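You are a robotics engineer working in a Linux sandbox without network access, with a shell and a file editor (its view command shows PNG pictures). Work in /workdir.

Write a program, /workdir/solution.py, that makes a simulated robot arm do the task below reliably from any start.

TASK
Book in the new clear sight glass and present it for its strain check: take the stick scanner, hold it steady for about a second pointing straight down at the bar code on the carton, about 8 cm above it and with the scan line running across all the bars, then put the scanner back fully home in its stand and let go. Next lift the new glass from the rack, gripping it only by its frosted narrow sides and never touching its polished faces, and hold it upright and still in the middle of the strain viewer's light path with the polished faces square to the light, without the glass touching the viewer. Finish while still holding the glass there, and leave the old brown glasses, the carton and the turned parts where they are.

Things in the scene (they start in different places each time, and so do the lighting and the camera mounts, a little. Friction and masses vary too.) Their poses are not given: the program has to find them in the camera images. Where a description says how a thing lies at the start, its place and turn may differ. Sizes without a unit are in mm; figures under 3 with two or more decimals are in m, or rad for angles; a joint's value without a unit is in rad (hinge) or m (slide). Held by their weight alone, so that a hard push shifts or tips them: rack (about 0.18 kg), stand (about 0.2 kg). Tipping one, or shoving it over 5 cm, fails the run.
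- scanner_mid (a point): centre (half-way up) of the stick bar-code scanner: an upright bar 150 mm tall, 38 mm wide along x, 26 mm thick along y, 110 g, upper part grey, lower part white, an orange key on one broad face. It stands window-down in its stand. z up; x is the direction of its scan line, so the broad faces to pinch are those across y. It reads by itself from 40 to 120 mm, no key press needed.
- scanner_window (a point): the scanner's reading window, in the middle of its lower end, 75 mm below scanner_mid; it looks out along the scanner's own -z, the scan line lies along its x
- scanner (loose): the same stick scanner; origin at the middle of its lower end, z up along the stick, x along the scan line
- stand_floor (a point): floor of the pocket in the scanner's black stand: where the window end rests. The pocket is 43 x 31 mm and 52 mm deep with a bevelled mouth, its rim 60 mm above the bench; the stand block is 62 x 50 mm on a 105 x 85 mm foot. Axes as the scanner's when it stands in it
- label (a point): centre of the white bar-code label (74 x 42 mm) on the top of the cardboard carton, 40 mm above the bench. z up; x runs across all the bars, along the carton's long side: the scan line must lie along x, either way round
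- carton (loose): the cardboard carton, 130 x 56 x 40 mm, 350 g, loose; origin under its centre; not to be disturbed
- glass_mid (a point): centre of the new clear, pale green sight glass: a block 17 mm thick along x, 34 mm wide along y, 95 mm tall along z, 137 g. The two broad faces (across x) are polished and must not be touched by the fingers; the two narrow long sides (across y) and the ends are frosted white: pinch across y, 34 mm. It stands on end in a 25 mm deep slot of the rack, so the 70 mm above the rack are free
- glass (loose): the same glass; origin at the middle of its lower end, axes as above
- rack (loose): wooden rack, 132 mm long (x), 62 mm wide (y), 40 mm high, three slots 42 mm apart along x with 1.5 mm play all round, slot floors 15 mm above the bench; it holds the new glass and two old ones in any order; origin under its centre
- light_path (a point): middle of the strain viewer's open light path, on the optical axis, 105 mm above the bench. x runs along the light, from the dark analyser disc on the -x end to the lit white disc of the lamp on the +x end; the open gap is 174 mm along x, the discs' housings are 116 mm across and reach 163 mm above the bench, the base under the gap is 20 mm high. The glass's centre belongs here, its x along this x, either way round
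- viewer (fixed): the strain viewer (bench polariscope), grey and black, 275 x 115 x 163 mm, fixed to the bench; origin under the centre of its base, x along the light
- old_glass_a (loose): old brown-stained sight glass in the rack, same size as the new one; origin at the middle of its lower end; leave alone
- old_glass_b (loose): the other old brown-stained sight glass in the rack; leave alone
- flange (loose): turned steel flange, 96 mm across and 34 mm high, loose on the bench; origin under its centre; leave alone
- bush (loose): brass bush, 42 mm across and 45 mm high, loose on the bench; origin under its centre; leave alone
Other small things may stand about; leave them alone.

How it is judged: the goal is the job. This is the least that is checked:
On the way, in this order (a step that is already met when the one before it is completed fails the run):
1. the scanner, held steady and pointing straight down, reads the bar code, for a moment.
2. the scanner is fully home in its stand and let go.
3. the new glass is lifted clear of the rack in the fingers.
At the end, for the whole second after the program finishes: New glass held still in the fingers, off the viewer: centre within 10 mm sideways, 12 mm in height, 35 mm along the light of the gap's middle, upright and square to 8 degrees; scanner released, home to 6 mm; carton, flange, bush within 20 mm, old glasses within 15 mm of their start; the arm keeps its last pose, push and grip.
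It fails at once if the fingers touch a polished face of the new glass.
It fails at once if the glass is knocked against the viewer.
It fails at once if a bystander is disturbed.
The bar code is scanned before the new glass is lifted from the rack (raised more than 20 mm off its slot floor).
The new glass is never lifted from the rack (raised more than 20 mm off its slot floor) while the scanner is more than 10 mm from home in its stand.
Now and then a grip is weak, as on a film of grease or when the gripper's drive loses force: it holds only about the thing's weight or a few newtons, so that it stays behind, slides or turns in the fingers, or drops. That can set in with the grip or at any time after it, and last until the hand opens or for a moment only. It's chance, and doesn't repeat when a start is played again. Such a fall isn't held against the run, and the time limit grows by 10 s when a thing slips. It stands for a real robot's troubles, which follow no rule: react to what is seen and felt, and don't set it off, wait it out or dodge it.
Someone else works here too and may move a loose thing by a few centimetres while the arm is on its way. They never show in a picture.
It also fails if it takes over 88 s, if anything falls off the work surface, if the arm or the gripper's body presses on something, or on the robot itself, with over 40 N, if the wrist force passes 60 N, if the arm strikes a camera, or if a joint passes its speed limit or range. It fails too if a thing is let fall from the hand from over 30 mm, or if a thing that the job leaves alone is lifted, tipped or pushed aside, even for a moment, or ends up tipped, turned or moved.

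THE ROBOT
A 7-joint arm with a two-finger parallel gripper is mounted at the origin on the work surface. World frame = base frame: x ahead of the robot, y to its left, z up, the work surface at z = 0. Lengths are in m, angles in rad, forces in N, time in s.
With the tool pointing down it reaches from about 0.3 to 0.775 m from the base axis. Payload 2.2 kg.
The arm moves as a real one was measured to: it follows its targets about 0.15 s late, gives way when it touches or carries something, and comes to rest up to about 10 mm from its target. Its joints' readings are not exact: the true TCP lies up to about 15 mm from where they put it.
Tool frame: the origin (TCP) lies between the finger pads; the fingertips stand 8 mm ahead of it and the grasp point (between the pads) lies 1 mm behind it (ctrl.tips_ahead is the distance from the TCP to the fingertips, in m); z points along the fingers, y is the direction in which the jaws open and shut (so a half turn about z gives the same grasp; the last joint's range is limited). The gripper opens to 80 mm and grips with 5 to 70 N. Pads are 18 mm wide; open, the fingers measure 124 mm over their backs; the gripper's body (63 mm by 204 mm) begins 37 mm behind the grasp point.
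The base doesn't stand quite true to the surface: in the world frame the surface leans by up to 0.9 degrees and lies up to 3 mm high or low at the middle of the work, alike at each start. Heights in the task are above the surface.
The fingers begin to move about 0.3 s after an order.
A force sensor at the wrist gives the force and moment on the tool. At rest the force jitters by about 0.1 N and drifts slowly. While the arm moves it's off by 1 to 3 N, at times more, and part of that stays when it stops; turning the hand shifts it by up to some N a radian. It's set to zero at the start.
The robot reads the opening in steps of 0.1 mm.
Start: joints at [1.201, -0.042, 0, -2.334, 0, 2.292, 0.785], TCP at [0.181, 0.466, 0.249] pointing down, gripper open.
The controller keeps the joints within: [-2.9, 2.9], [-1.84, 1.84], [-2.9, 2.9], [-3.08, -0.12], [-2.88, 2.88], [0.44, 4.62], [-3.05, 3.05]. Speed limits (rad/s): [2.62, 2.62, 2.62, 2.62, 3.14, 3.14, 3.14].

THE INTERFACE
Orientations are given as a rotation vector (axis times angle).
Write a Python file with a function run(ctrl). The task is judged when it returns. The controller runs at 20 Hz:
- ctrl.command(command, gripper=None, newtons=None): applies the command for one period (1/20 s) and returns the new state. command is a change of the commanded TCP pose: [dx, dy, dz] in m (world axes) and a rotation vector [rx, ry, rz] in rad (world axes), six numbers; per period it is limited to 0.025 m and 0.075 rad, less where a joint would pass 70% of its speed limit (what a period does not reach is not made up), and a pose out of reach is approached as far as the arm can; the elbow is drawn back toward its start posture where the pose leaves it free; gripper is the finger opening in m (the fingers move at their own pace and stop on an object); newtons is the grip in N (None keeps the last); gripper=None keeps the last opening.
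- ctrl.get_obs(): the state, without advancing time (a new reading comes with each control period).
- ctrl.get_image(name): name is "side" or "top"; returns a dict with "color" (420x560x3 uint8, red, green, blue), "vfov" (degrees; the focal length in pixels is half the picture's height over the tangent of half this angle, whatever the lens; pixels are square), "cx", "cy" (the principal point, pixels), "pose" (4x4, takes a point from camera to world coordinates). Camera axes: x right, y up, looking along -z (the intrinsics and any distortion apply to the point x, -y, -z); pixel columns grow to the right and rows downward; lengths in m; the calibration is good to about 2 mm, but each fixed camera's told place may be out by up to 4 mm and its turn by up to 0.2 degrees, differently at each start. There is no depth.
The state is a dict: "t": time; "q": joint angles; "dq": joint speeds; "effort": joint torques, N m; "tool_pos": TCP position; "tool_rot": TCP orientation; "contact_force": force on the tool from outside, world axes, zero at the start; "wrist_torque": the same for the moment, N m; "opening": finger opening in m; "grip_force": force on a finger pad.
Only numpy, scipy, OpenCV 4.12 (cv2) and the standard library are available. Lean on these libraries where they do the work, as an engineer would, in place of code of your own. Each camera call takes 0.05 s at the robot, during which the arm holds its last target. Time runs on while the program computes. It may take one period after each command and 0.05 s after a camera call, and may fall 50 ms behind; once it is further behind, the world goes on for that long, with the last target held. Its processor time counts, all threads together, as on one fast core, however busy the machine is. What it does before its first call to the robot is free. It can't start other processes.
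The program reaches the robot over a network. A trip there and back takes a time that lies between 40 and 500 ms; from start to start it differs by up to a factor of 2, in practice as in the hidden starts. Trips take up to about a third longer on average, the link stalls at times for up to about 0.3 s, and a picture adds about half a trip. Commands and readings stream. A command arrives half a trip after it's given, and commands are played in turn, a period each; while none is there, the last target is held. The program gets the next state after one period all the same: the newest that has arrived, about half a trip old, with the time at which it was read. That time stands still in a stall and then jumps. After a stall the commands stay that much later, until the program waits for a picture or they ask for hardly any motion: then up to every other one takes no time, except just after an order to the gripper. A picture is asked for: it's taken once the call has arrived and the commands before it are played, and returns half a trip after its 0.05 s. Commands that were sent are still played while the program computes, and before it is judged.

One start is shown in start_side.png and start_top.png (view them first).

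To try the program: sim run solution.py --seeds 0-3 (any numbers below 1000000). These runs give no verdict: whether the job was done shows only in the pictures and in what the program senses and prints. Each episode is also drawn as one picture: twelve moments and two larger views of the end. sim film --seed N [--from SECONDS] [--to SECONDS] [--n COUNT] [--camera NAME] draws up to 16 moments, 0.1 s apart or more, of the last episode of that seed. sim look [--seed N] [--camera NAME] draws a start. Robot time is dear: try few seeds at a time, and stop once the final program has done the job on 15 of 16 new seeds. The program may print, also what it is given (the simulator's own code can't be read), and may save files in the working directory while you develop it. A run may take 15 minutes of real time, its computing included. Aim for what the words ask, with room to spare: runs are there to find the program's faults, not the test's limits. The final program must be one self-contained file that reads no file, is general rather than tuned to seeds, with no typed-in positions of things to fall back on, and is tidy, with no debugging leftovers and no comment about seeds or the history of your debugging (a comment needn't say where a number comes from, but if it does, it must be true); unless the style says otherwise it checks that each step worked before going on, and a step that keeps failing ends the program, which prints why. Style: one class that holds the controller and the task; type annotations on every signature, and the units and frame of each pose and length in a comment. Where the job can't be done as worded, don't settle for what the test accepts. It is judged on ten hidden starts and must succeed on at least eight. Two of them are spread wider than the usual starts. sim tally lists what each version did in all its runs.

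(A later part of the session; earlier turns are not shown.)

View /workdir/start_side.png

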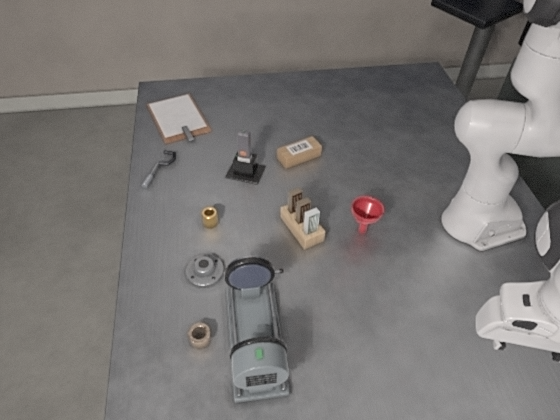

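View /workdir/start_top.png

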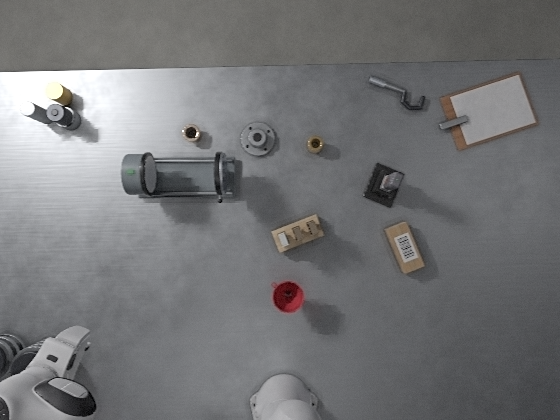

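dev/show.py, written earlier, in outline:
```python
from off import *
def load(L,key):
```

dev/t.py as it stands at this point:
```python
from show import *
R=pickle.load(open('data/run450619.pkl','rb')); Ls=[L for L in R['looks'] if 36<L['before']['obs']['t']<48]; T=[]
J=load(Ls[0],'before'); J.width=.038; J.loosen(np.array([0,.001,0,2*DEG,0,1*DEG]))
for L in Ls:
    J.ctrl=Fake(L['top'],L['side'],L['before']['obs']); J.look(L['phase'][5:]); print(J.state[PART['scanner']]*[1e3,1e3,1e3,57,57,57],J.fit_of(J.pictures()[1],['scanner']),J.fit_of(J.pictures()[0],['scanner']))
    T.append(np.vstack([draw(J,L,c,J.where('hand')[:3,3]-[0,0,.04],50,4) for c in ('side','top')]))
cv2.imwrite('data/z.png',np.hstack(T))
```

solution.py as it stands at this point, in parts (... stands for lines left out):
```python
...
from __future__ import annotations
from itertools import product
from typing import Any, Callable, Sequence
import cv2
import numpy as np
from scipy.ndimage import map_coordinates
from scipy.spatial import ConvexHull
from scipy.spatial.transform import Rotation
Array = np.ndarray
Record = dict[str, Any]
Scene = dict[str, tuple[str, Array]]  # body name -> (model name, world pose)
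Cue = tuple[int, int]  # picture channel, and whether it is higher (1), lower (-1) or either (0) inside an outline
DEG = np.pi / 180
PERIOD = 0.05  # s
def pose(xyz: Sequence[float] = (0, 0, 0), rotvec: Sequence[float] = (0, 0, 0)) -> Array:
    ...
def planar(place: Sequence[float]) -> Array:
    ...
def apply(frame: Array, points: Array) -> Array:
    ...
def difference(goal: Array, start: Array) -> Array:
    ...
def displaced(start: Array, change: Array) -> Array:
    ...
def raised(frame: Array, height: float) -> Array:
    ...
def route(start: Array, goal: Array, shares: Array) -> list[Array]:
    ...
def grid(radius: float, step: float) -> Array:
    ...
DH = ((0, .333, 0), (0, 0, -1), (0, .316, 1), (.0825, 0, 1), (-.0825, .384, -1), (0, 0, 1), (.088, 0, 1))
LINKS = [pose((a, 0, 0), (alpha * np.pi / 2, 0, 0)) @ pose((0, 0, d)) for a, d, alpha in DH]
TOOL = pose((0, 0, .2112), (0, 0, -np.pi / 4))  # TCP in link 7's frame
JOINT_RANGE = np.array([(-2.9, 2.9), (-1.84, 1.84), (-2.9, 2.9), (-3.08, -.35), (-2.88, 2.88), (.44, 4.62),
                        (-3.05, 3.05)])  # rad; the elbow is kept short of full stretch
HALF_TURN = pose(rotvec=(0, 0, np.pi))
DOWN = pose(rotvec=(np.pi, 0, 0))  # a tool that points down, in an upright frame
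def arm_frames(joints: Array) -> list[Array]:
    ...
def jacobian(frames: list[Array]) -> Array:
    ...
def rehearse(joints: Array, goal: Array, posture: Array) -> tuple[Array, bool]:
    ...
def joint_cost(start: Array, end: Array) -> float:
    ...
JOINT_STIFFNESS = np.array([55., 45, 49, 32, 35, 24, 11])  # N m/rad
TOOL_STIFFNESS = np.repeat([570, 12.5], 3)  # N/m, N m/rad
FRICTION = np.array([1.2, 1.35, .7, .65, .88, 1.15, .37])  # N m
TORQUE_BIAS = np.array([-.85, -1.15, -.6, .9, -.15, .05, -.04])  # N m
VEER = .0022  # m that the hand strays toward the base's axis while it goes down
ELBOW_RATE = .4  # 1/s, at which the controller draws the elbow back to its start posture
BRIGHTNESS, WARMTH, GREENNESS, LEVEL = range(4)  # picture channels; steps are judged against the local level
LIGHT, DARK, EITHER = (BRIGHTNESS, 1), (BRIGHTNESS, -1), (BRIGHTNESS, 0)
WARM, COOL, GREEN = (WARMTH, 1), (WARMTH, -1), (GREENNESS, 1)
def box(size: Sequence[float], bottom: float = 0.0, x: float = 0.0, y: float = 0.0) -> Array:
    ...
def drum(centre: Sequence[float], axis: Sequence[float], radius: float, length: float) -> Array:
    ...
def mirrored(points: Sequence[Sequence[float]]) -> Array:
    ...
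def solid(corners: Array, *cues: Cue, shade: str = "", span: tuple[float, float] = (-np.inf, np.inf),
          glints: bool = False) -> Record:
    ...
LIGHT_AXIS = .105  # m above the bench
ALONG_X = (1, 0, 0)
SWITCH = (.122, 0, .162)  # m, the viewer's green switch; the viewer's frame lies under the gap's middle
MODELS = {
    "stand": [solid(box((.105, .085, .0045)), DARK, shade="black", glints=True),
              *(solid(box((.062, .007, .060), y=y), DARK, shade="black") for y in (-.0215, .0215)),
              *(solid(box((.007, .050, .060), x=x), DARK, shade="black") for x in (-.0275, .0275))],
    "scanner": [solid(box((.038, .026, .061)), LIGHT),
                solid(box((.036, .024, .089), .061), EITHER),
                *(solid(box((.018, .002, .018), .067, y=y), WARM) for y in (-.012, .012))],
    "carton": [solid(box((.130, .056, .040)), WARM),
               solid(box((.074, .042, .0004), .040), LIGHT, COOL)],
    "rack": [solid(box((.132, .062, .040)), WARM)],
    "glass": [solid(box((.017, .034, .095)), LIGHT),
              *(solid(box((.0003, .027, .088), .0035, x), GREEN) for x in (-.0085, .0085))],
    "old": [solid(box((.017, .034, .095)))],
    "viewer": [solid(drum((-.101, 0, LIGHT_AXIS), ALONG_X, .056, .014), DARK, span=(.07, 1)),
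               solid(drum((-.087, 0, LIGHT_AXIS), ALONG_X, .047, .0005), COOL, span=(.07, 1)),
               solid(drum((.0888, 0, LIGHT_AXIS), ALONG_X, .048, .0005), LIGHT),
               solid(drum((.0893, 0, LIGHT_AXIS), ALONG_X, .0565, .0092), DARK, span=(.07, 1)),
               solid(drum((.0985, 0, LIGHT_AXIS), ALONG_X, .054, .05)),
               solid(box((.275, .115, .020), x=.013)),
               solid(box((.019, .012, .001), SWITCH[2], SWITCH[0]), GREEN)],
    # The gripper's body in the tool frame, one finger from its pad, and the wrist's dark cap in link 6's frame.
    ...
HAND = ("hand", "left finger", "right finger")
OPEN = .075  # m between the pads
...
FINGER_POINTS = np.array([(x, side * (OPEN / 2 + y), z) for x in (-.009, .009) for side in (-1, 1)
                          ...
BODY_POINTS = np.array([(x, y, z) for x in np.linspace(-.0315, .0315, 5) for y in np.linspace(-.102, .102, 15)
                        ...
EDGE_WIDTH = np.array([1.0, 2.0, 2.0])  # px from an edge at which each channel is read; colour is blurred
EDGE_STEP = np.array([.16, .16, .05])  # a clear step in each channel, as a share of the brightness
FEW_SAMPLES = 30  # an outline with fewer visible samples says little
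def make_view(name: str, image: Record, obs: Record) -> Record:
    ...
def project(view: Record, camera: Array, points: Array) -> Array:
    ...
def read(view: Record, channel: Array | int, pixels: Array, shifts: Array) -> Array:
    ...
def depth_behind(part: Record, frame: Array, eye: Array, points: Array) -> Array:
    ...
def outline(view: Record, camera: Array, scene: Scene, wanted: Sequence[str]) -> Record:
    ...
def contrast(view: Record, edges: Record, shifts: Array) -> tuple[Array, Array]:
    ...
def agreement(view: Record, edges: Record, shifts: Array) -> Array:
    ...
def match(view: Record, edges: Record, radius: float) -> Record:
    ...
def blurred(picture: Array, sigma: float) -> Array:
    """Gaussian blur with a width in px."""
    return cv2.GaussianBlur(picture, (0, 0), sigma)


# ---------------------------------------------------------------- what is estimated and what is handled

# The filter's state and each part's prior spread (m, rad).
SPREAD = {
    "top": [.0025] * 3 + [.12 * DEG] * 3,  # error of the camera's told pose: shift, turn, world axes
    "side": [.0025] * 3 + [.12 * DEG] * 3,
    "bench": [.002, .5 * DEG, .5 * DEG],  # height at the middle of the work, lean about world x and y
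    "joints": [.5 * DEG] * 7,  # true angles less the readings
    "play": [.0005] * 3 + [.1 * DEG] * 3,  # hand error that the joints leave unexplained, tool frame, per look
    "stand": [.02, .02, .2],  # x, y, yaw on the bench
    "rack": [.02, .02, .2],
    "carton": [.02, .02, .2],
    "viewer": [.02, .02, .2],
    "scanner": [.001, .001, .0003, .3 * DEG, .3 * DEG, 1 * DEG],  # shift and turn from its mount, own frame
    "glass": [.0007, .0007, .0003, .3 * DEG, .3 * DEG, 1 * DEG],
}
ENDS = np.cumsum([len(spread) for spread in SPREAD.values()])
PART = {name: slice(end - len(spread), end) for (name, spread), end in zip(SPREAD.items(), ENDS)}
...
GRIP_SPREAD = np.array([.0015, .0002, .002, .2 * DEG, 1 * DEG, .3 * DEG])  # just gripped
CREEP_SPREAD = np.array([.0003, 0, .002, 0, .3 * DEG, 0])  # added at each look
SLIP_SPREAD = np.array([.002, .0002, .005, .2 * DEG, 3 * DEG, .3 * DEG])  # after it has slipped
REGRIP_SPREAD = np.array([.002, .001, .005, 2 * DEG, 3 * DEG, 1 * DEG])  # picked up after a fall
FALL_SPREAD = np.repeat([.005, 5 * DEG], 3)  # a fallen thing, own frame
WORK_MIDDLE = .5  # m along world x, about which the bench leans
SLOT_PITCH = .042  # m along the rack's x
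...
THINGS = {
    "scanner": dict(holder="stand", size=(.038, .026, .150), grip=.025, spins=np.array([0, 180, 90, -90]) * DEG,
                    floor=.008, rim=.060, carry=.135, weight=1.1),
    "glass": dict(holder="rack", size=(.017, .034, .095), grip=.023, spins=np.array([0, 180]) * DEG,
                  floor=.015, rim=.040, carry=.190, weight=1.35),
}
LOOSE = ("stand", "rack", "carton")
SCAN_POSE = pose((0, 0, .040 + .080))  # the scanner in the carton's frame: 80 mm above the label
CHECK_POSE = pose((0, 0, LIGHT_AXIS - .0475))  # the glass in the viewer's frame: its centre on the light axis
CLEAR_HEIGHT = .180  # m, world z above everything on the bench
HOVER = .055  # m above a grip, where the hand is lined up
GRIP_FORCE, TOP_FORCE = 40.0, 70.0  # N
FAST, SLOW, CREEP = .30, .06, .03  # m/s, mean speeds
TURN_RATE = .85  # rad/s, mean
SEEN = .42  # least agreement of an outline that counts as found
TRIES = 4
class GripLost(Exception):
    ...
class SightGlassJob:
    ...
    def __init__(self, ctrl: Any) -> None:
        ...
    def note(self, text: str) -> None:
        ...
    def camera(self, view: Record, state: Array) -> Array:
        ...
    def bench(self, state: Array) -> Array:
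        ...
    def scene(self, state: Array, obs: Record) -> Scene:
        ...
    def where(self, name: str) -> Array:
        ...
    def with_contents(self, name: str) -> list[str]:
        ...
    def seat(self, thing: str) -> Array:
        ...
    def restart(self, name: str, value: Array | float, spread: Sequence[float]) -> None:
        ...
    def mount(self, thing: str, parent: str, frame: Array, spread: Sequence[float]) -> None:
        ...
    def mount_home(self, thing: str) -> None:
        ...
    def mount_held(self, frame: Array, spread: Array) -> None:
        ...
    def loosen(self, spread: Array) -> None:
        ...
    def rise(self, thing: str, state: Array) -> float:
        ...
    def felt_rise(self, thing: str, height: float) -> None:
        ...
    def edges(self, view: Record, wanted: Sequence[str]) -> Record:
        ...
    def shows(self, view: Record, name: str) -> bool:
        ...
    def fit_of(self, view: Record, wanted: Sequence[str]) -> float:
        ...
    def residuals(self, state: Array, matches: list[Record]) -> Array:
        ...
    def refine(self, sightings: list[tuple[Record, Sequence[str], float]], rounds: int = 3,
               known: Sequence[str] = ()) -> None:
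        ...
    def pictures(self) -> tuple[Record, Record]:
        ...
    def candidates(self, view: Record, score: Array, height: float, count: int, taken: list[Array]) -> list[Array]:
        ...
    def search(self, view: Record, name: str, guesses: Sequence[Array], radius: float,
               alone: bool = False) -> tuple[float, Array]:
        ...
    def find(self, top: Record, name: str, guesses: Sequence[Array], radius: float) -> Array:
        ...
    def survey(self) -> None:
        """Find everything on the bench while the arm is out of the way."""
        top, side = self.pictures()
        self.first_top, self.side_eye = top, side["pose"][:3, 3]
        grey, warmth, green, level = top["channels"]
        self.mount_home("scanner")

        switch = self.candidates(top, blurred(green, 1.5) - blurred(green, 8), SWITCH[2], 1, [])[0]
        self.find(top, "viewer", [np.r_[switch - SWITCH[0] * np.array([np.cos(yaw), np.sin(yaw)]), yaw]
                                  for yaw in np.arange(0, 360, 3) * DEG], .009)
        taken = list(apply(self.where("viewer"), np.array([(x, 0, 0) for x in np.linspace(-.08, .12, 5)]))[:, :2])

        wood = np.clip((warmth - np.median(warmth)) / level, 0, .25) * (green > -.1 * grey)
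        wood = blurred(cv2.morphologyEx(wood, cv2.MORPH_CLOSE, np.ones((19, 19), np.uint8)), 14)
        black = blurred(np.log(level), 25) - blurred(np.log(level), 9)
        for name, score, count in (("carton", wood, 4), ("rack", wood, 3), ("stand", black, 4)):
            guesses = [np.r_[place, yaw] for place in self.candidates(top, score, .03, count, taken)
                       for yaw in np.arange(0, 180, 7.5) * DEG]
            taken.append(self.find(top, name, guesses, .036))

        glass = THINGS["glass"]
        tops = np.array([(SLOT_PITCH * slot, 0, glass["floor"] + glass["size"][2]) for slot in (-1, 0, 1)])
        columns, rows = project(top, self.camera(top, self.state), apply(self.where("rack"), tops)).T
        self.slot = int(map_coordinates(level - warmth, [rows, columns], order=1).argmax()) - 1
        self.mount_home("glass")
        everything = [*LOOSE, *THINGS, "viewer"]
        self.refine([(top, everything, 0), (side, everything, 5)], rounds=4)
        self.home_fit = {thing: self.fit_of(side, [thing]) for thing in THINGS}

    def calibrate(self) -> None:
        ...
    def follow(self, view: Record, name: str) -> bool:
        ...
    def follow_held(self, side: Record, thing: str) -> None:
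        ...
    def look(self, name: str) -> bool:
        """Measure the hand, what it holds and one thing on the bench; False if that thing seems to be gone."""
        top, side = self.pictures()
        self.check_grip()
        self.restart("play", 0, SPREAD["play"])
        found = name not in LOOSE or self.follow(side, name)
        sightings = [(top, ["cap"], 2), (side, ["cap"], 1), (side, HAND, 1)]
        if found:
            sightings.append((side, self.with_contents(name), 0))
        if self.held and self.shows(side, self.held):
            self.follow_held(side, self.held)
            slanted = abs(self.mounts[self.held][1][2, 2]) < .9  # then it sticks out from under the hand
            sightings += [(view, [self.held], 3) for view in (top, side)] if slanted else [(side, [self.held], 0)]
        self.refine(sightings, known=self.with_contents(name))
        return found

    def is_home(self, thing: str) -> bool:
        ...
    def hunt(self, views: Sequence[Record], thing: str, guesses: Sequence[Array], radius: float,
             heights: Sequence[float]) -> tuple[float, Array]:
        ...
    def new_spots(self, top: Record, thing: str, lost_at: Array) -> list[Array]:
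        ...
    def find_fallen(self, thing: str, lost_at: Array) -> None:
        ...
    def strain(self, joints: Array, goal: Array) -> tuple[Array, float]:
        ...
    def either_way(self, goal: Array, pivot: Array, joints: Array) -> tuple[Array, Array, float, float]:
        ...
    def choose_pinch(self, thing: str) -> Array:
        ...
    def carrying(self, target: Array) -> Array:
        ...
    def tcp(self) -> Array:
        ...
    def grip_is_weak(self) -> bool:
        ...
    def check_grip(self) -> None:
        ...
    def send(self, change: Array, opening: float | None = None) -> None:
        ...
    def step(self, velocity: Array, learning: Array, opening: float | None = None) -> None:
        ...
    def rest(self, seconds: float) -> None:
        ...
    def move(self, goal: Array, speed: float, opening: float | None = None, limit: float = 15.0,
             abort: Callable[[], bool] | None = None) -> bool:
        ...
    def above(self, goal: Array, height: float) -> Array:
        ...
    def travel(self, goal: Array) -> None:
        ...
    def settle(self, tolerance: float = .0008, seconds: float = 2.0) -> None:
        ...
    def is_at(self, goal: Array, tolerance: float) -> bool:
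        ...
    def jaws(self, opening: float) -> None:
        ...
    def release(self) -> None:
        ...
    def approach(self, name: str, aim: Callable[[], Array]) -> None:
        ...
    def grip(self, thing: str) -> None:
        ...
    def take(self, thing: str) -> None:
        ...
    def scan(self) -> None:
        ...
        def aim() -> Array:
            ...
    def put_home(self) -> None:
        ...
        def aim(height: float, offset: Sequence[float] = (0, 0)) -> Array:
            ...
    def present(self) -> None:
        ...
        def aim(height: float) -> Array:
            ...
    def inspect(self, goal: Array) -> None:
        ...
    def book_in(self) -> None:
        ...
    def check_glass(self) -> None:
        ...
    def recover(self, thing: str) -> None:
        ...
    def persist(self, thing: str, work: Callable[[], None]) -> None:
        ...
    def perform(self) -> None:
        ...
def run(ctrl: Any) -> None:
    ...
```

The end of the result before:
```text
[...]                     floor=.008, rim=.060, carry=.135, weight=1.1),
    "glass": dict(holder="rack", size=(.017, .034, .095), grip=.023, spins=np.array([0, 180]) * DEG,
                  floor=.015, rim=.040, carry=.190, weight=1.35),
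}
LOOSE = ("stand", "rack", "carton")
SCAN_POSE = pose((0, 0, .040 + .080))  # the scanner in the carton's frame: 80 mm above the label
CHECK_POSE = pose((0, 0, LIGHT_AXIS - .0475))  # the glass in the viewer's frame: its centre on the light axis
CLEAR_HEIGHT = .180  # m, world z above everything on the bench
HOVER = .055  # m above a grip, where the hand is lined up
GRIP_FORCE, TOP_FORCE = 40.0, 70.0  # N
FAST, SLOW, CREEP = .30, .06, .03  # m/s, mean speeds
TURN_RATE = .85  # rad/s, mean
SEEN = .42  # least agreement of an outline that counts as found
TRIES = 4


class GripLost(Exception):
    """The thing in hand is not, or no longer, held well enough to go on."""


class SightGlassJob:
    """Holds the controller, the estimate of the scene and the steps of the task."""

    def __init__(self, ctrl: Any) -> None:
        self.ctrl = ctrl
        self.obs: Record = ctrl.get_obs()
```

```bash
cd /workdir && sim run solution.py --seeds 100-107
```

```text
seed 100: ran (49.63 s, 3.8 s of it while the program computed)
  peaks (forces smoothed over 0.04 s; joint_speed as a share of its limit): {'wrist_N': 4.98, 'joint_speed': 0.46}
  printed:
    done: the glass is held in the light path
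seed 101: ran (50.89 s, 3.88 s of it while the program computed)
  peaks (forces smoothed over 0.04 s; joint_speed as a share of its limit): {'wrist_N': 4.36, 'joint_speed': 0.5}
  printed:
    done: the glass is held in the light path
seed 102: ran (49.58 s, 3.73 s of it while the program computed)
  peaks (forces smoothed over 0.04 s; joint_speed as a share of its limit): {'wrist_N': 3.05, 'joint_speed': 0.51}
  printed:
    done: the glass is held in the light path
seed 103: ran (47.48 s, 3.46 s of it while the program computed)
  peaks (forces smoothed over 0.04 s; joint_speed as a share of its limit): {'wrist_N': 7.06, 'joint_speed': 0.36}
  printed:
    done: the glass is held in the light path
seed 104: ran (1.81 s, 0.19 s of it while the program computed)
  peaks (forces smoothed over 0.04 s; joint_speed as a share of its limit): {'wrist_N': 0.05, 'joint_speed': 0.0}
  printed:
    stopped: the viewer cannot be found
seed 105: ran (50.61 s, 3.34 s of it while the program computed)
  peaks (forces smoothed over 0.04 s; joint_speed as a share of its limit): {'wrist_N': 5.76, 'joint_speed': 0.45}
  printed:
    done: the glass is held in the light path
seed 106: ran (48.23 s, 3.47 s of it while the program computed)
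  peaks (forces smoothed over 0.04 s; joint_speed as a share of its limit): {'wrist_N': 3.66, 'joint_speed': 0.29}
  printed:
    42.0 s: the grip is giving: squeezing harder
    done: the glass is held in the light path
seed 107: ran (48.63 s, 3.22 s of it while the program computed)
  peaks (forces smoothed over 0.04 s; joint_speed as a share of its limit): {'wrist_N': 5.06, 'joint_speed': 0.51}
  printed:
    done: the glass is held in the light path
seed 100 drawn, picture: /workdir/pics/film_60_100.png
seed 101 drawn, picture: /workdir/pics/film_60_101.png
seed 102 drawn, picture: /workdir/pics/film_60_102.png
seed 103 drawn, picture: /workdir/pics/film_60_103.png
seed 105 drawn, picture: /workdir/pics/film_60_105.png
seed 106 drawn, picture: /workdir/pics/film_60_106.png
seed 107 drawn, picture: /workdir/pics/film_60_107.png
8 run
```

```bash
cd /workdir && sim look --seed 104 --camera top; cat dev/cap.py; ls data/cap* | head -3
```

View /workdir/pics/film_60_106.png

```text
picture: /workdir/pics/look_7.png
import numpy as np, pickle, time, os
def run(ctrl):
    o=ctrl.get_obs(); print(o, ctrl.tips_ahead, [a for a in dir(ctrl) if not a.startswith('_')])
    d={'obs':o}
    for n in ('top','side'):
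        d[n]=[ctrl.get_image(n) for i in range(2)]
        print(n,{k:v for k,v in d[n][0].items() if k!='color'}, ctrl.get_obs()['t'])
    k=len([f for f in os.listdir('/workdir/data') if f.startswith('cap')])
    pickle.dump(d,open('/workdir/data/cap%d.pkl'%k,'wb'))
data/cap0.pkl
data/cap1.pkl
data/cap10.pkl
```

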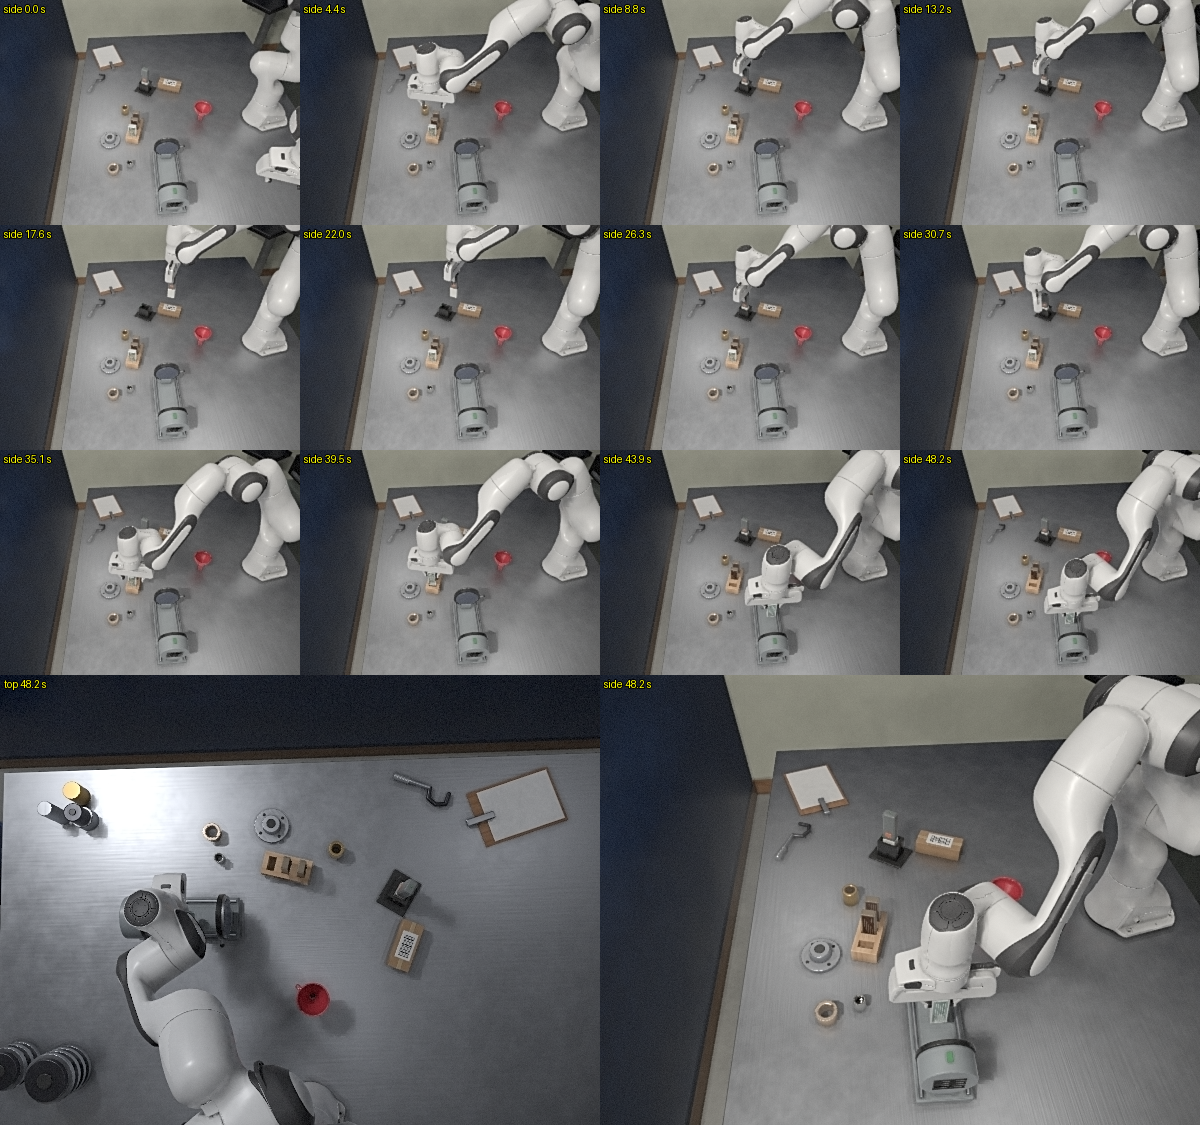

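View /workdir/pics/look_7.png

```bash
cd /workdir && export OMP_NUM_THREADS=1; sed -i '/print(/d; s/^    d={/    o=ctrl.get_obs(); d={/; s/range(2)/range(1)/' dev/cap.py; sim run dev/cap.py --seeds 104 | head -3; ls -t data/cap* | head -1; cat > dev/t.py <<'E'
from show import *
d=pickle.load(open('data/cap14.pkl','rb')); J=SightGlassJob(Fake(d['top'][0],d['side'][0],d['obs']))
top,side=J.pictures(); grey,warmth,green,level=top['channels']; sc=blurred(green,1.5)-blurred(green,8)
for sw in J.candidates(top,sc,SWITCH[2],4,[]):
    print(sw*100,J.search(top,'viewer',[np.r_[sw - SWITCH[0] * np.array([np.cos(yaw), np.sin(yaw)]), yaw] for yaw in np.arange(0, 360, 3) * DEG], .009,True))
cv2.imwrite('data/z.png',cv2.resize(np.hstack([d['top'][0]['color'][...,::-1],cv2.cvtColor(np.clip(128+sc*10,0,255).astype(np.uint8),cv2.COLOR_GRAY2BGR)]),None,fx=1.7,fy=1.7))
E
python3 dev/t.py
```

View /workdir/data/z.png

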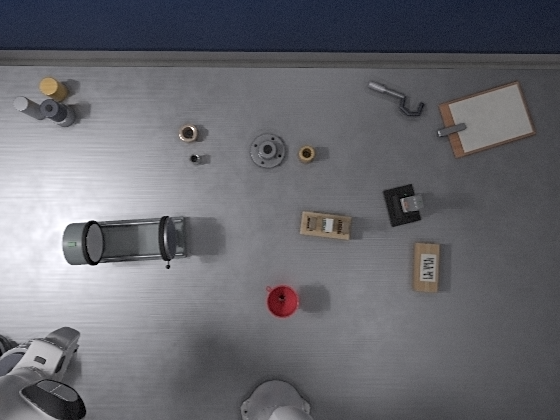

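```text
seed 104: ran (1.62 s)
  peaks (forces smoothed over 0.04 s; joint_speed as a share of its limit): {'wrist_N': 0.05, 'joint_speed': 0.0}
1 run
data/cap14.pkl
[31.6 -1.1] (0.26771280169487, array([0.2, 0. , 5.8]))
[44.  49.6] (0.9737617373466492, array([0.4, 0.4, 1.6]))
[26.6 -4.5] (0.1970554143190384, array([ 0.4, -0.1,  2.7]))
[26.1  1.5] (0.1403736174106598, array([ 0.2, -0.1,  1.3]))
```

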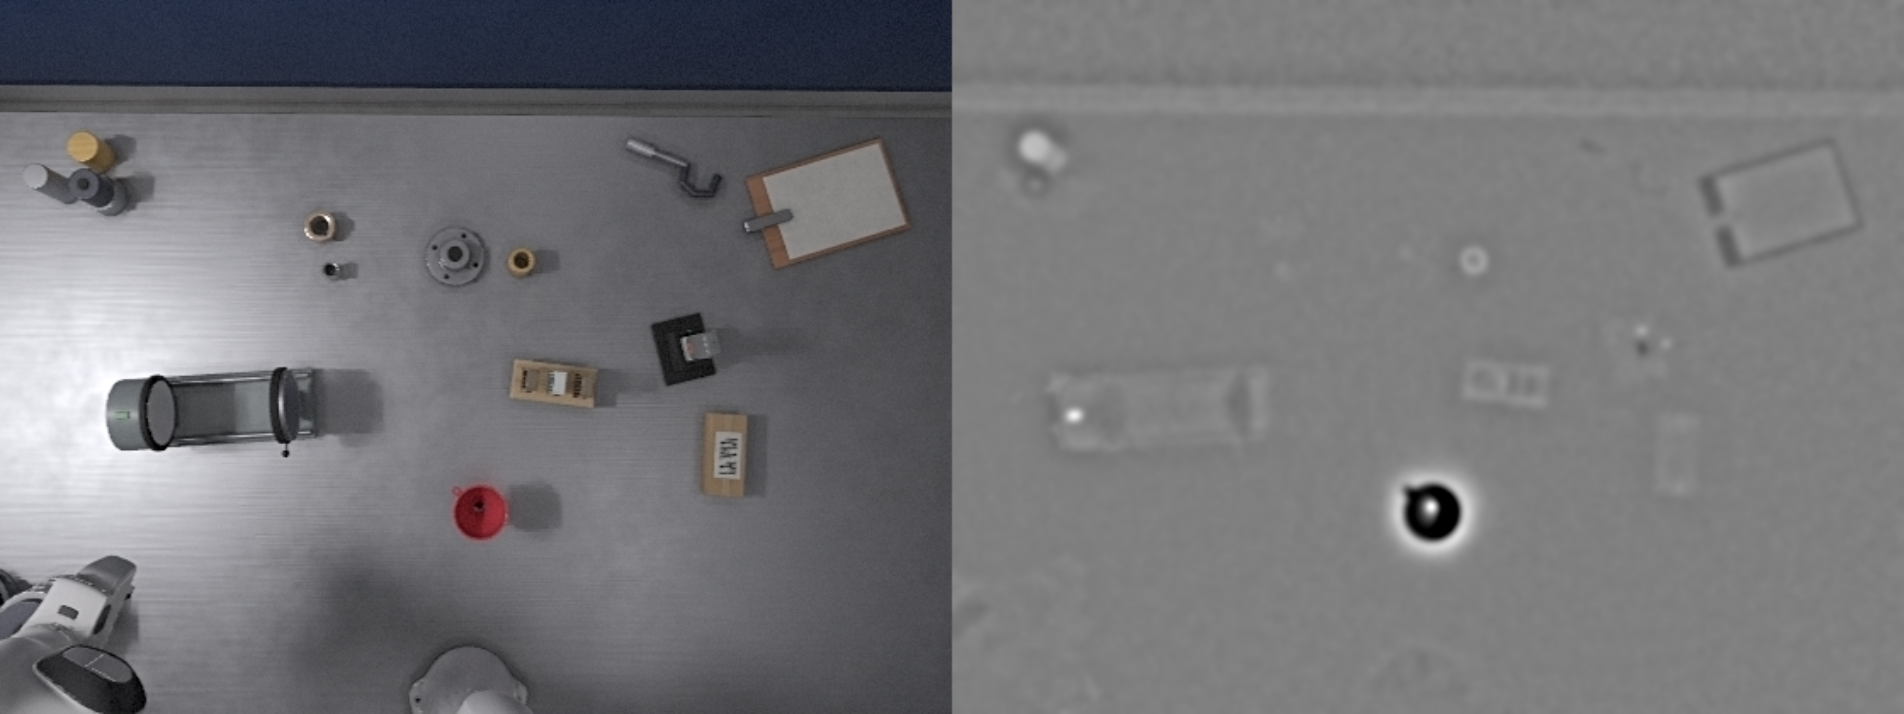

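```bash
cd /workdir && export OMP_NUM_THREADS=1; python3 - <<'E'
s=open('solution.py').read()
def rep(a,b):
    global s
    assert s.count(a)==1,(a,s.count(a)); s=s.replace(a,b)
rep('''        switch = self.candidates(top, blurred(green, 1.5) - blurred(green, 8), SWITCH[2], 1, [])[0]
        self.find(top, "viewer", [np.r_[switch - SWITCH[0] * np.array([np.cos(yaw), np.sin(yaw)]), yaw]
                                  for yaw in np.arange(0, 360, 3) * DEG], .009)
''','''        switches = [place for view in (top, side) for place in self.candidates(view, green_spots(view), SWITCH[2], 2, [])]
        self.find(top, "viewer", [np.r_[switch - SWITCH[0] * np.array([np.cos(yaw), np.sin(yaw)]), yaw]
                                  for switch in switches for yaw in np.arange(0, 360, 3) * DEG], .009)
'''.replace("for view in (top, side) for place","for view in (top, side)\n                    for place"))
rep('''    return cv2.GaussianBlur(picture, (0, 0), sigma)
''','''    return cv2.GaussianBlur(picture, (0, 0), sigma)


def green_spots(view: Record) -> Array:
    """Score picture that peaks on small green patches; what is redder than the bench counts as grey."""
    green = view["channels"][GREENNESS]
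    green = np.maximum(green, np.median(green))
    return blurred(green, 1.5) - blurred(green, 8)
''')
open('solution.py','w').write(s)
E
sim run dev/cap.py --seeds 200-229 | tail -1
cat > dev/margin.py <<'E'
from show import *
P=[]
for f,c in starts():
    J=SightGlassJob(c); log=[]; fs=J.find
    def find(top,name,guesses,radius):
        n={'viewer':120}.get(name,24); r=[J.search(top,name,guesses[i:i+n],radius,True) for i in range(0,len(guesses),n)]
        b=max(r,key=lambda x:x[0]); same=[np.linalg.norm(x[1][:2]-b[1][:2])<.02 for x in r]
        log.append(f"{name} {b[0]:.2f}/{max([x[0] for x,s in zip(r,same) if not s],default=0):.2f} "+''.join('+' if s and x[0]>b[0]-.15 else '.' for x,s in zip(r,same)))
        return fs(top,name,guesses,radius)
    J.find=find
    try: J.survey()
    except RuntimeError as e: print(f,e,log); continue
    top,side=J.pictures(); g=THINGS['glass']; tops=np.array([(SLOT_PITCH*s,0,.11) for s in (-1,0,1)]); cc,rr=project(top,J.camera(top,J.state),apply(J.where('rack'),tops)).T
    v=np.sort(map_coordinates(top['channels'][3]-top['channels'][1],[rr,cc],order=1))
    print(f[5:14],' '.join(log),f'slot {v[2]:.0f}/{v[1]:.0f}','side',np.array([J.fit_of(side,[k]) for k in ('stand','scanner','rack','glass','carton','viewer')])*10)
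    P.append([J.state[PART[k]] for k in ('stand','rack','carton','viewer')])
P=np.array(P); print(P[...,:2].min(0)*100,P[...,:2].max(0)*100,P[:,3,2].min()/DEG,P[:,3,2].max()/DEG)
E
python3 dev/margin.py
```

```text
30 run
cap0.pkl viewer 0.93/0.23 +.+. carton 0.83/0.35 .+.. rack 0.86/0.51 +.. stand 0.90/0.52 +... slot 153/74 side [9.1 8.9 8.4 7.  7.8 8.3]
cap1.pkl viewer 0.82/0.21 +.+. carton 0.81/0.33 +... rack 0.90/0.56 +.. stand 0.86/0.54 +..+ slot 221/114 side [8.6 8.2 8.7 4.4 7.6 7.9]
cap10.pkl viewer 0.87/0.17 +.+. carton 0.82/0.36 +... rack 0.91/0.56 +.. stand 0.88/0.68 .+.. slot 165/83 side [8.6 9.  8.5 6.4 7.1 7.6]
cap11.pkl viewer 0.92/0.20 +.+. carton 0.83/0.33 +... rack 0.90/0.63 +.. stand 0.91/0.73 +... slot 148/70 side [9.2 7.3 8.4 6.4 7.2 8. ]
cap12.pkl viewer 0.87/0.22 +.+. carton 0.77/0.36 .+.. rack 0.86/0.53 +.. stand 0.89/0.61 +..+ slot 208/102 side [9.8 7.8 7.5 6.6 7.7 8.6]
cap13.pkl viewer 0.88/0.21 +.+. carton 0.80/0.27 .+.. rack 0.83/0.59 +.. stand 0.90/0.44 +..+ slot 151/75 side [9.7 6.  8.1 5.7 7.1 8.5]
cap14.pkl viewer 0.97/0.26 +.+. carton 0.79/0.39 +... rack 0.88/0.51 +.. stand 0.87/0.67 .+.. slot 177/85 side [9.4 9.  8.3 6.6 7.  8.8]
cap15.pkl viewer 0.90/0.26 +.+. carton 0.80/0.34 .+.. rack 0.78/0.57 +.. stand 0.86/0.61 .+.. slot 185/95 side [8.2 9.4 8.5 7.7 7.8 8.2]
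cap16.pkl viewer 0.97/0.28 +.+. carton 0.82/0.38 .+.. rack 0.86/0.55 +.. stand 0.88/0.58 +... slot 154/72 side [9.3 8.  8.  5.  7.2 7.2]
cap17.pkl viewer 0.89/0.17 +.+. carton 0.85/0.39 +... rack 0.88/0.41 +.. stand 0.87/0.66 ..+. slot 167/81 side [9.5 8.6 8.  6.6 7.2 8.4]
cap18.pkl viewer 0.92/0.17 +... carton 0.81/0.30 .+.. rack 0.82/0.48 +.. stand 0.90/0.63 ..+. slot 163/77 side [9.5 8.4 7.6 6.7 7.5 7.9]
cap19.pkl viewer 0.90/0.28 +.+. carton 0.77/0.31 .+.. rack 0.81/0.50 +.. stand 0.90/0.65 +... slot 153/78 side [8.  6.8 7.6 6.3 7.1 8.1]
cap2.pkl viewer 0.90/0.26 +.+. carton 0.82/0.35 .+.. rack 0.88/0.57 +.. stand 0.84/0.69 .+.. slot 162/73 side [8.9 8.2 8.1 6.8 7.7 8.4]
cap20.pkl viewer 0.93/0.17 +.+. carton 0.83/0.41 .+.. rack 0.89/0.54 +.. stand 0.82/0.46 .+.. slot 171/84 side [9.7 8.9 7.9 6.1 7.5 8.4]
cap21.pkl viewer 0.87/0.20 +.+. carton 0.87/0.29 +... rack 0.88/0.52 +.. stand 0.91/0.77 .+.+ slot 158/75 side [9.4 7.8 8.2 6.8 7.4 7.9]
cap22.pkl viewer 0.88/0.17 +.+. carton 0.84/0.27 +.++ rack 0.78/0.41 ++. stand 0.90/0.64 .+.. slot 179/88 side [9.1 8.  7.3 6.  7.2 8.7]
cap23.pkl viewer 0.93/0.17 +... carton 0.83/0.35 .+.. rack 0.78/0.57 +.. stand 0.88/0.43 .++. slot 196/105 side [8.7 8.7 8.2 6.4 7.4 8.6]
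cap24.pkl viewer 0.85/0.21 +.+. carton 0.77/0.33 .+.. rack 0.81/0.53 +.. stand 0.87/0.59 +..+ slot 190/100 side [9.7 7.  7.2 5.3 6.9 7.9]
cap25.pkl viewer 0.95/0.20 +... carton 0.81/0.35 .+.. rack 0.87/0.53 +.. stand 0.88/0.64 +... slot 147/70 side [8.9 7.4 7.  6.  7.7 7.6]
cap26.pkl viewer 0.92/0.21 +.+. carton 0.85/0.32 +... rack 0.88/0.59 +.. stand 0.85/0.70 .+.. slot 154/72 side [9.3 9.2 8.4 6.5 7.3 8.3]
cap27.pkl viewer 0.82/0.20 +.+. carton 0.77/0.29 .+.. rack 0.81/0.55 +.. stand 0.84/0.61 .+.. slot 174/86 side [8.2 8.7 7.7 7.2 7.1 7.9]
cap28.pkl viewer 0.92/0.22 +.+. carton 0.81/0.37 +... rack 0.78/0.47 +.. stand 0.91/0.61 .+.. slot 148/82 side [8.6 7.8 8.1 7.4 7.5 8.1]
cap29.pkl viewer 0.93/0.24 +.+. carton 0.85/0.36 +... rack 0.87/0.55 +.. stand 0.85/0.72 ...+ slot 157/79 side [6.9 8.5 8.6 6.3 6.9 7.8]
cap3.pkl viewer 0.93/0.15 +.+. carton 0.83/0.35 .+.. rack 0.89/0.59 +.. stand 0.90/0.75 ..++ slot 164/79 side [9.1 8.6 8.5 6.6 7.3 8.3]
cap30.pkl viewer 0.86/0.29 +.+. carton 0.83/0.34 .+.. rack 0.91/0.59 +.. stand 0.87/0.60 .+.. slot 163/76 side [7.2 8.7 7.4 6.4 7.3 7.6]
cap31.pkl viewer 0.93/0.20 +.+. carton 0.82/0.30 .+.. rack 0.86/0.50 +.. stand 0.86/0.71 .+.+ slot 171/83 side [9.3 8.4 8.2 6.7 7.3 6.9]
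cap32.pkl viewer 0.91/0.14 +.+. carton 0.77/0.28 +... rack 0.92/0.46 +.. stand 0.84/0.65 .+.. slot 156/74 side [7.9 9.4 8.8 6.3 7.8 8.1]
cap33.pkl viewer 0.92/0.26 +.+. carton 0.79/0.42 .+.. rack 0.90/0.59 +.. stand 0.86/0.68 +... slot 159/72 side [9.5 8.9 8.5 6.8 7.4 8.3]
cap34.pkl viewer 0.91/0.17 +.+. carton 0.77/0.36 .+.. rack 0.77/0.46 +.. stand 0.86/0.57 +... slot 148/80 side [8.9 4.9 7.9 6.2 7.1 8.2]
cap35.pkl viewer 0.87/0.25 +.+. carton 0.81/0.35 +... rack 0.83/0.38 +.. stand 0.85/0.49 ..+. slot 142/72 side [9.4 8.4 8.2 6.8 7.5 8.2]
cap36.pkl viewer 0.72/0.20 +.+. carton 0.76/0.31 .+.. rack 0.81/0.54 +.. stand 0.88/0.59 .+.. slot 206/116 side [9.8 7.  7.1 4.9 7.2 7.8]
cap37.pkl viewer 0.90/0.15 +.+. carton 0.82/0.35 .+.. rack 0.84/0.51 +.. stand 0.87/0.62 ..+. slot 145/75 side [9.  8.3 8.7 6.4 8.  8. ]
cap38.pkl viewer 0.92/0.17 +.+. carton 0.83/0.37 +... rack 0.87/0.57 +.. stand 0.89/0.67 +... slot 165/80 side [9.  7.3 7.8 6.6 7.3 7.9]
cap39.pkl viewer 0.89/0.25 +.+. carton 0.80/0.36 .+.. rack 0.89/0.56 +.. stand 0.85/0.60 +... slot 194/97 side [8.7 7.1 8.2 6.7 7.8 8.6]
cap4.pkl viewer 0.94/0.22 +.+. carton 0.81/0.38 .+.. rack 0.90/0.56 +.. stand 0.88/0.73 ..+. slot 161/78 side [7.6 9.1 8.8 7.  7.8 8.7]
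cap40.pkl viewer 0.86/0.22 +.+. carton 0.82/0.31 +... rack 0.88/0.56 +.. stand 0.85/0.64 ..+. slot 153/77 side [7.8 8.5 8.3 5.3 7.4 8.2]
cap41.pkl viewer 0.87/0.21 +.+. carton 0.80/0.29 ..+. rack 0.77/0.37 +.. stand 0.90/0.68 .+.. slot 146/73 side [9.7 8.3 8.3 6.6 7.5 8.1]
cap42.pkl viewer 0.90/0.14 +.+. carton 0.78/0.32 .+.. rack 0.83/0.51 +.. stand 0.89/0.52 +... slot 168/88 side [9.8 6.6 7.6 5.6 7.  8.5]
cap43.pkl viewer 0.83/0.23 +.+. carton 0.77/0.35 .+.. rack 0.82/0.47 +.. stand 0.91/0.72 +... slot 169/82 side [9.8 6.1 8.  7.3 7.4 8. ]
cap44.pkl viewer 0.91/0.21 +.+. carton 0.80/0.32 .+.. rack 0.84/0.53 +.. stand 0.89/0.54 .+.+ slot 167/81 side [9.5 6.4 8.4 7.  7.6 8.1]
cap5.pkl viewer 0.86/0.19 +.+. carton 0.79/0.38 .+.. rack 0.87/0.51 +.. stand 0.91/0.62 ..+. slot 198/104 side [9.3 8.  7.  6.9 7.1 8.4]
cap6.pkl viewer 0.88/0.24 +.+. carton 0.72/0.28 .+.. rack 0.79/0.49 +.. stand 0.88/0.75 ...+ slot 132/74 side [9.3 7.  8.  7.5 7.2 8.6]
cap7.pkl viewer 0.95/0.29 +.+. carton 0.82/0.39 .+.. rack 0.91/0.48 +.. stand 0.87/0.67 ..+. slot 164/77 side [9.2 8.8 8.7 6.5 7.3 8.4]
cap8.pkl viewer 0.94/0.23 +.+. carton 0.81/0.31 ..+. rack 0.89/0.41 +.+ stand 0.89/0.59 +... slot 164/79 side [8.8 7.6 8.1 6.3 7.5 7.9]
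cap9.pkl viewer 0.88/0.18 +.+. carton 0.81/0.31 .+.. rack 0.88/0.60 +.. stand 0.87/0.49 +.+. slot 162/79 side [9.6 8.5 8.2 6.6 7.5 8. ]
hand0.pkl viewer 0.90/0.26 +.+. carton 0.82/0.35 .+.. rack 0.88/0.57 +.. stand 0.84/0.69 .+.. slot 162/73 side [9.  8.2 8.1 6.9 7.7 8.5]
hand44041 viewer 0.87/0.19 +.+. carton 0.83/0.36 .+.. rack 0.87/0.51 +.. stand 0.91/0.76 .+.. slot 158/81 side [9.4 6.7 6.9 6.8 7.1 8.2]
hand45711 viewer 0.89/0.26 +.+. carton 0.81/0.33 .+.. rack 0.91/0.58 +.. stand 0.89/0.62 +... slot 154/75 side [8.  8.6 8.7 6.3 7.8 8.5]
hand45729 viewer 0.94/0.19 +.+. carton 0.81/0.33 +... rack 0.85/0.53 +.. stand 0.88/0.61 .+.. slot 156/75 side [9.1 8.4 8.2 5.3 7.7 8. ]
hand46631 viewer 0.76/0.24 +.+. carton 0.78/0.30 .+.. rack 0.83/0.58 +.+ stand 0.85/0.65 +... slot 158/78 side [8.7 8.9 8.4 6.7 7.6 8.6]
hand46650 viewer 0.93/0.23 +.+. carton 0.76/0.31 .+.. rack 0.77/0.60 +.. stand 0.83/0.68 .+.. slot 153/73 side [9.7 7.2 8.6 6.4 7.4 8.6]
run432804 viewer 0.95/0.29 +.+. carton 0.82/0.39 .+.. rack 0.91/0.48 +.. stand 0.87/0.67 ..+. slot 164/77 side [9.1 8.7 8.7 6.5 7.3 8.4]
run435282 viewer 0.82/0.21 +.+. carton 0.81/0.33 +... rack 0.90/0.56 +.. stand 0.86/0.54 +..+ slot 221/114 side [8.6 8.2 8.7 4.5 7.6 7.9]
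run435869 viewer 0.93/0.15 +.+. carton 0.83/0.35 .+.. rack 0.89/0.59 +.. stand 0.90/0.75 ..++ slot 164/79 side [9.2 8.8 8.5 6.7 7.3 8.3]
run444313 viewer 0.86/0.19 +.+. carton 0.79/0.38 .+.. rack 0.87/0.51 +.. stand 0.91/0.62 ..+. slot 198/104 side [9.4 7.9 7.  6.8 7.1 8.4]
run444916 viewer 0.90/0.26 +.+. carton 0.82/0.35 .+.. rack 0.88/0.57 +.. stand 0.84/0.69 .+.. slot 162/73 side [9.  8.2 8.1 6.9 7.7 8.5]
run445034 viewer 0.94/0.20 +.+. carton 0.79/0.32 .+.. rack 0.88/0.54 +.. stand 0.91/0.50 .+.+ slot 155/74 side [9.  6.9 7.1 6.9 7.6 8.4]
run446634 viewer 0.82/0.25 +.+. carton 0.77/0.34 .+.. rack 0.84/0.50 +.. stand 0.90/0.54 +.+. slot 154/82 side [9.5 7.  8.4 6.9 7.3 7.7]
run449338 viewer 0.86/0.18 +.+. carton 0.80/0.27 .+.. rack 0.80/0.47 +.. stand 0.93/0.46 +.+. slot 179/89 side [9.3 6.8 7.8 6.7 7.8 8.7]
run450619 viewer 0.93/0.23 +.+. carton 0.83/0.35 .+.. rack 0.86/0.51 +.. stand 0.90/0.52 +... slot 153/74 side [9.1 8.9 8.4 7.1 7.8 8.4]
run458158 viewer 0.94/0.22 +.+. carton 0.81/0.38 .+.. rack 0.90/0.56 +.. stand 0.88/0.73 ..+. slot 161/78 side [7.7 9.1 8.8 6.9 7.7 8.6]
run459938 viewer 0.97/0.32 +.+. carton 0.82/0.29 .+.. rack 0.77/0.48 +.. stand 0.88/0.63 ..++ slot 184/92 side [9.  7.9 7.3 6.3 7.4 8. ]
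run461492 viewer 0.82/0.17 +.+. carton 0.80/0.32 +... rack 0.74/0.56 +.. stand 0.86/0.66 ..++ slot 163/83 side [8.8 8.8 8.1 6.8 7.4 8.1]
run465384 viewer 0.93/0.22 +.+. carton 0.82/0.45 .+.. rack 0.89/0.60 +.. stand 0.86/0.64 .+.. slot 168/81 side [7.9 6.7 7.6 6.8 7.4 7.9]
run472347 viewer 0.88/0.24 +.+. carton 0.72/0.28 .+.. rack 0.79/0.49 +.. stand 0.88/0.75 ...+ slot 132/74 side [9.3 6.9 8.  7.  7.2 8.7]
[[ 44.7 -41. ]
 [ 42.3 -19.2]
 [ 32.1 -44.4]
 [ 38.7  16.2]] [[ 67.7 -12.9]
 [ 63.5   7. ]
 [ 54.9 -16.5]
 [ 62.7  41.5]] 73.04575139466193 106.66778468407227
```

```bash
cd /workdir && export OMP_NUM_THREADS=1; cat > dev/t.py <<'E'
from show import *
import collections
ranks=collections.defaultdict(list)
for f,c in list(starts())[:51]:
    J=SightGlassJob(c); J.survey(); top,side=J.pictures(); level=top['channels'][3]
    taken=list(apply(J.where("viewer"), np.array([(x, 0, 0) for x in np.linspace(-.08, .12, 5)]))[:, :2])+[J.state[PART[k]][:2] for k in('rack','carton')]
    d=blurred(np.log(level),25)-np.log(level)
    for nm,sc in dict(old=blurred(np.log(level), 25) - blurred(np.log(level), 9),
        close=blurred(cv2.morphologyEx(d,cv2.MORPH_CLOSE,np.ones((23,23),np.uint8)),12),
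        close2=blurred(cv2.morphologyEx(d.clip(0,.5),cv2.MORPH_CLOSE,np.ones((23,23),np.uint8)),12),
        clip=blurred(d.clip(0,.5),14)).items():
        C=J.candidates(top,sc,.03,8,taken); D=[np.abs(x-J.state[PART['stand']][:2]).max() for x in C]; k=int(np.argmin(np.array(D)>.034)); ranks[nm].append((k,round(D[k]*1e3)))
    C=J.candidates(top,blurred(np.log(level), 25) - blurred(np.log(level), 9),.03,8,taken)
    r=[J.search(top,'stand',[np.r_[p,y] for y in np.arange(0,180,7.5)*DEG],.036,True) for p in C]
    print(f,[(round(s,2),(p[:2]*100).round().tolist()) for s,p in sorted(r,key=lambda x:-x[0])[:3]])
for k,v in ranks.items(): print(k,''.join(str(a) for a,b in v),max(b for a,b in v))
E
python3 dev/t.py | tail -24
```

```text
data/cap37.pkl [(0.88, [62.0, -15.0]), (0.88, [62.0, -15.0]), (0.67, [62.0, -16.0])]
data/cap38.pkl [(0.88, [63.0, -28.0]), (0.87, [63.0, -28.0]), (0.67, [15.0, 78.0])]
data/cap39.pkl [(0.86, [51.0, -40.0]), (0.65, [51.0, -40.0]), (0.54, [16.0, 72.0])]
data/cap4.pkl [(0.89, [54.0, -25.0]), (0.79, [54.0, -26.0]), (0.73, [13.0, 81.0])]
data/cap40.pkl [(0.85, [51.0, -39.0]), (0.6, [50.0, -38.0]), (0.57, [16.0, 73.0])]
data/cap41.pkl [(0.91, [67.0, -15.0]), (0.67, [12.0, 78.0]), (0.42, [29.0, -3.0])]
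data/cap42.pkl [(0.89, [55.0, -31.0]), (0.53, [15.0, 74.0]), (0.48, [56.0, -31.0])]
data/cap43.pkl [(0.89, [59.0, -37.0]), (0.82, [59.0, -37.0]), (0.71, [19.0, 77.0])]
data/cap44.pkl [(0.87, [51.0, -26.0]), (0.87, [51.0, -26.0]), (0.52, [12.0, 78.0])]
data/cap5.pkl [(0.94, [46.0, -13.0]), (0.92, [46.0, -13.0]), (0.55, [15.0, 76.0])]
data/cap6.pkl [(0.87, [65.0, -24.0]), (0.84, [65.0, -24.0]), (0.76, [18.0, 76.0])]
data/cap7.pkl [(0.91, [58.0, -26.0]), (0.65, [15.0, 79.0]), (0.55, [57.0, -26.0])]
data/cap8.pkl [(0.91, [55.0, -22.0]), (0.87, [55.0, -22.0]), (0.58, [16.0, 73.0])]
data/cap9.pkl [(0.86, [63.0, -28.0]), (0.86, [64.0, -28.0]), (0.5, [16.0, 75.0])]
data/hand0.pkl [(0.86, [53.0, -32.0]), (0.76, [53.0, -33.0]), (0.63, [14.0, 77.0])]
data/hand440410.pkl [(0.93, [55.0, -33.0]), (0.84, [55.0, -33.0]), (0.71, [17.0, 77.0])]
data/hand457112.pkl [(0.9, [57.0, -37.0]), (0.63, [56.0, -37.0]), (0.62, [15.0, 79.0])]
data/hand457298.pkl [(0.88, [54.0, -29.0]), (0.54, [13.0, 77.0]), (0.42, [17.0, 59.0])]
data/hand466311.pkl [(0.86, [62.0, -33.0]), (0.7, [63.0, -33.0]), (0.62, [14.0, 75.0])]
data/hand466509.pkl [(0.83, [55.0, -39.0]), (0.63, [13.0, 77.0]), (0.43, [29.0, -1.0])]
old 001000110220111120011132111002120022100123200110101 33
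close 011102001111011011110021012112121021102213201011102 17
close2 121212111122212111110122111111211121112122112222222 14
clip 010101001010041010110021221001111011101113101011100 21
```

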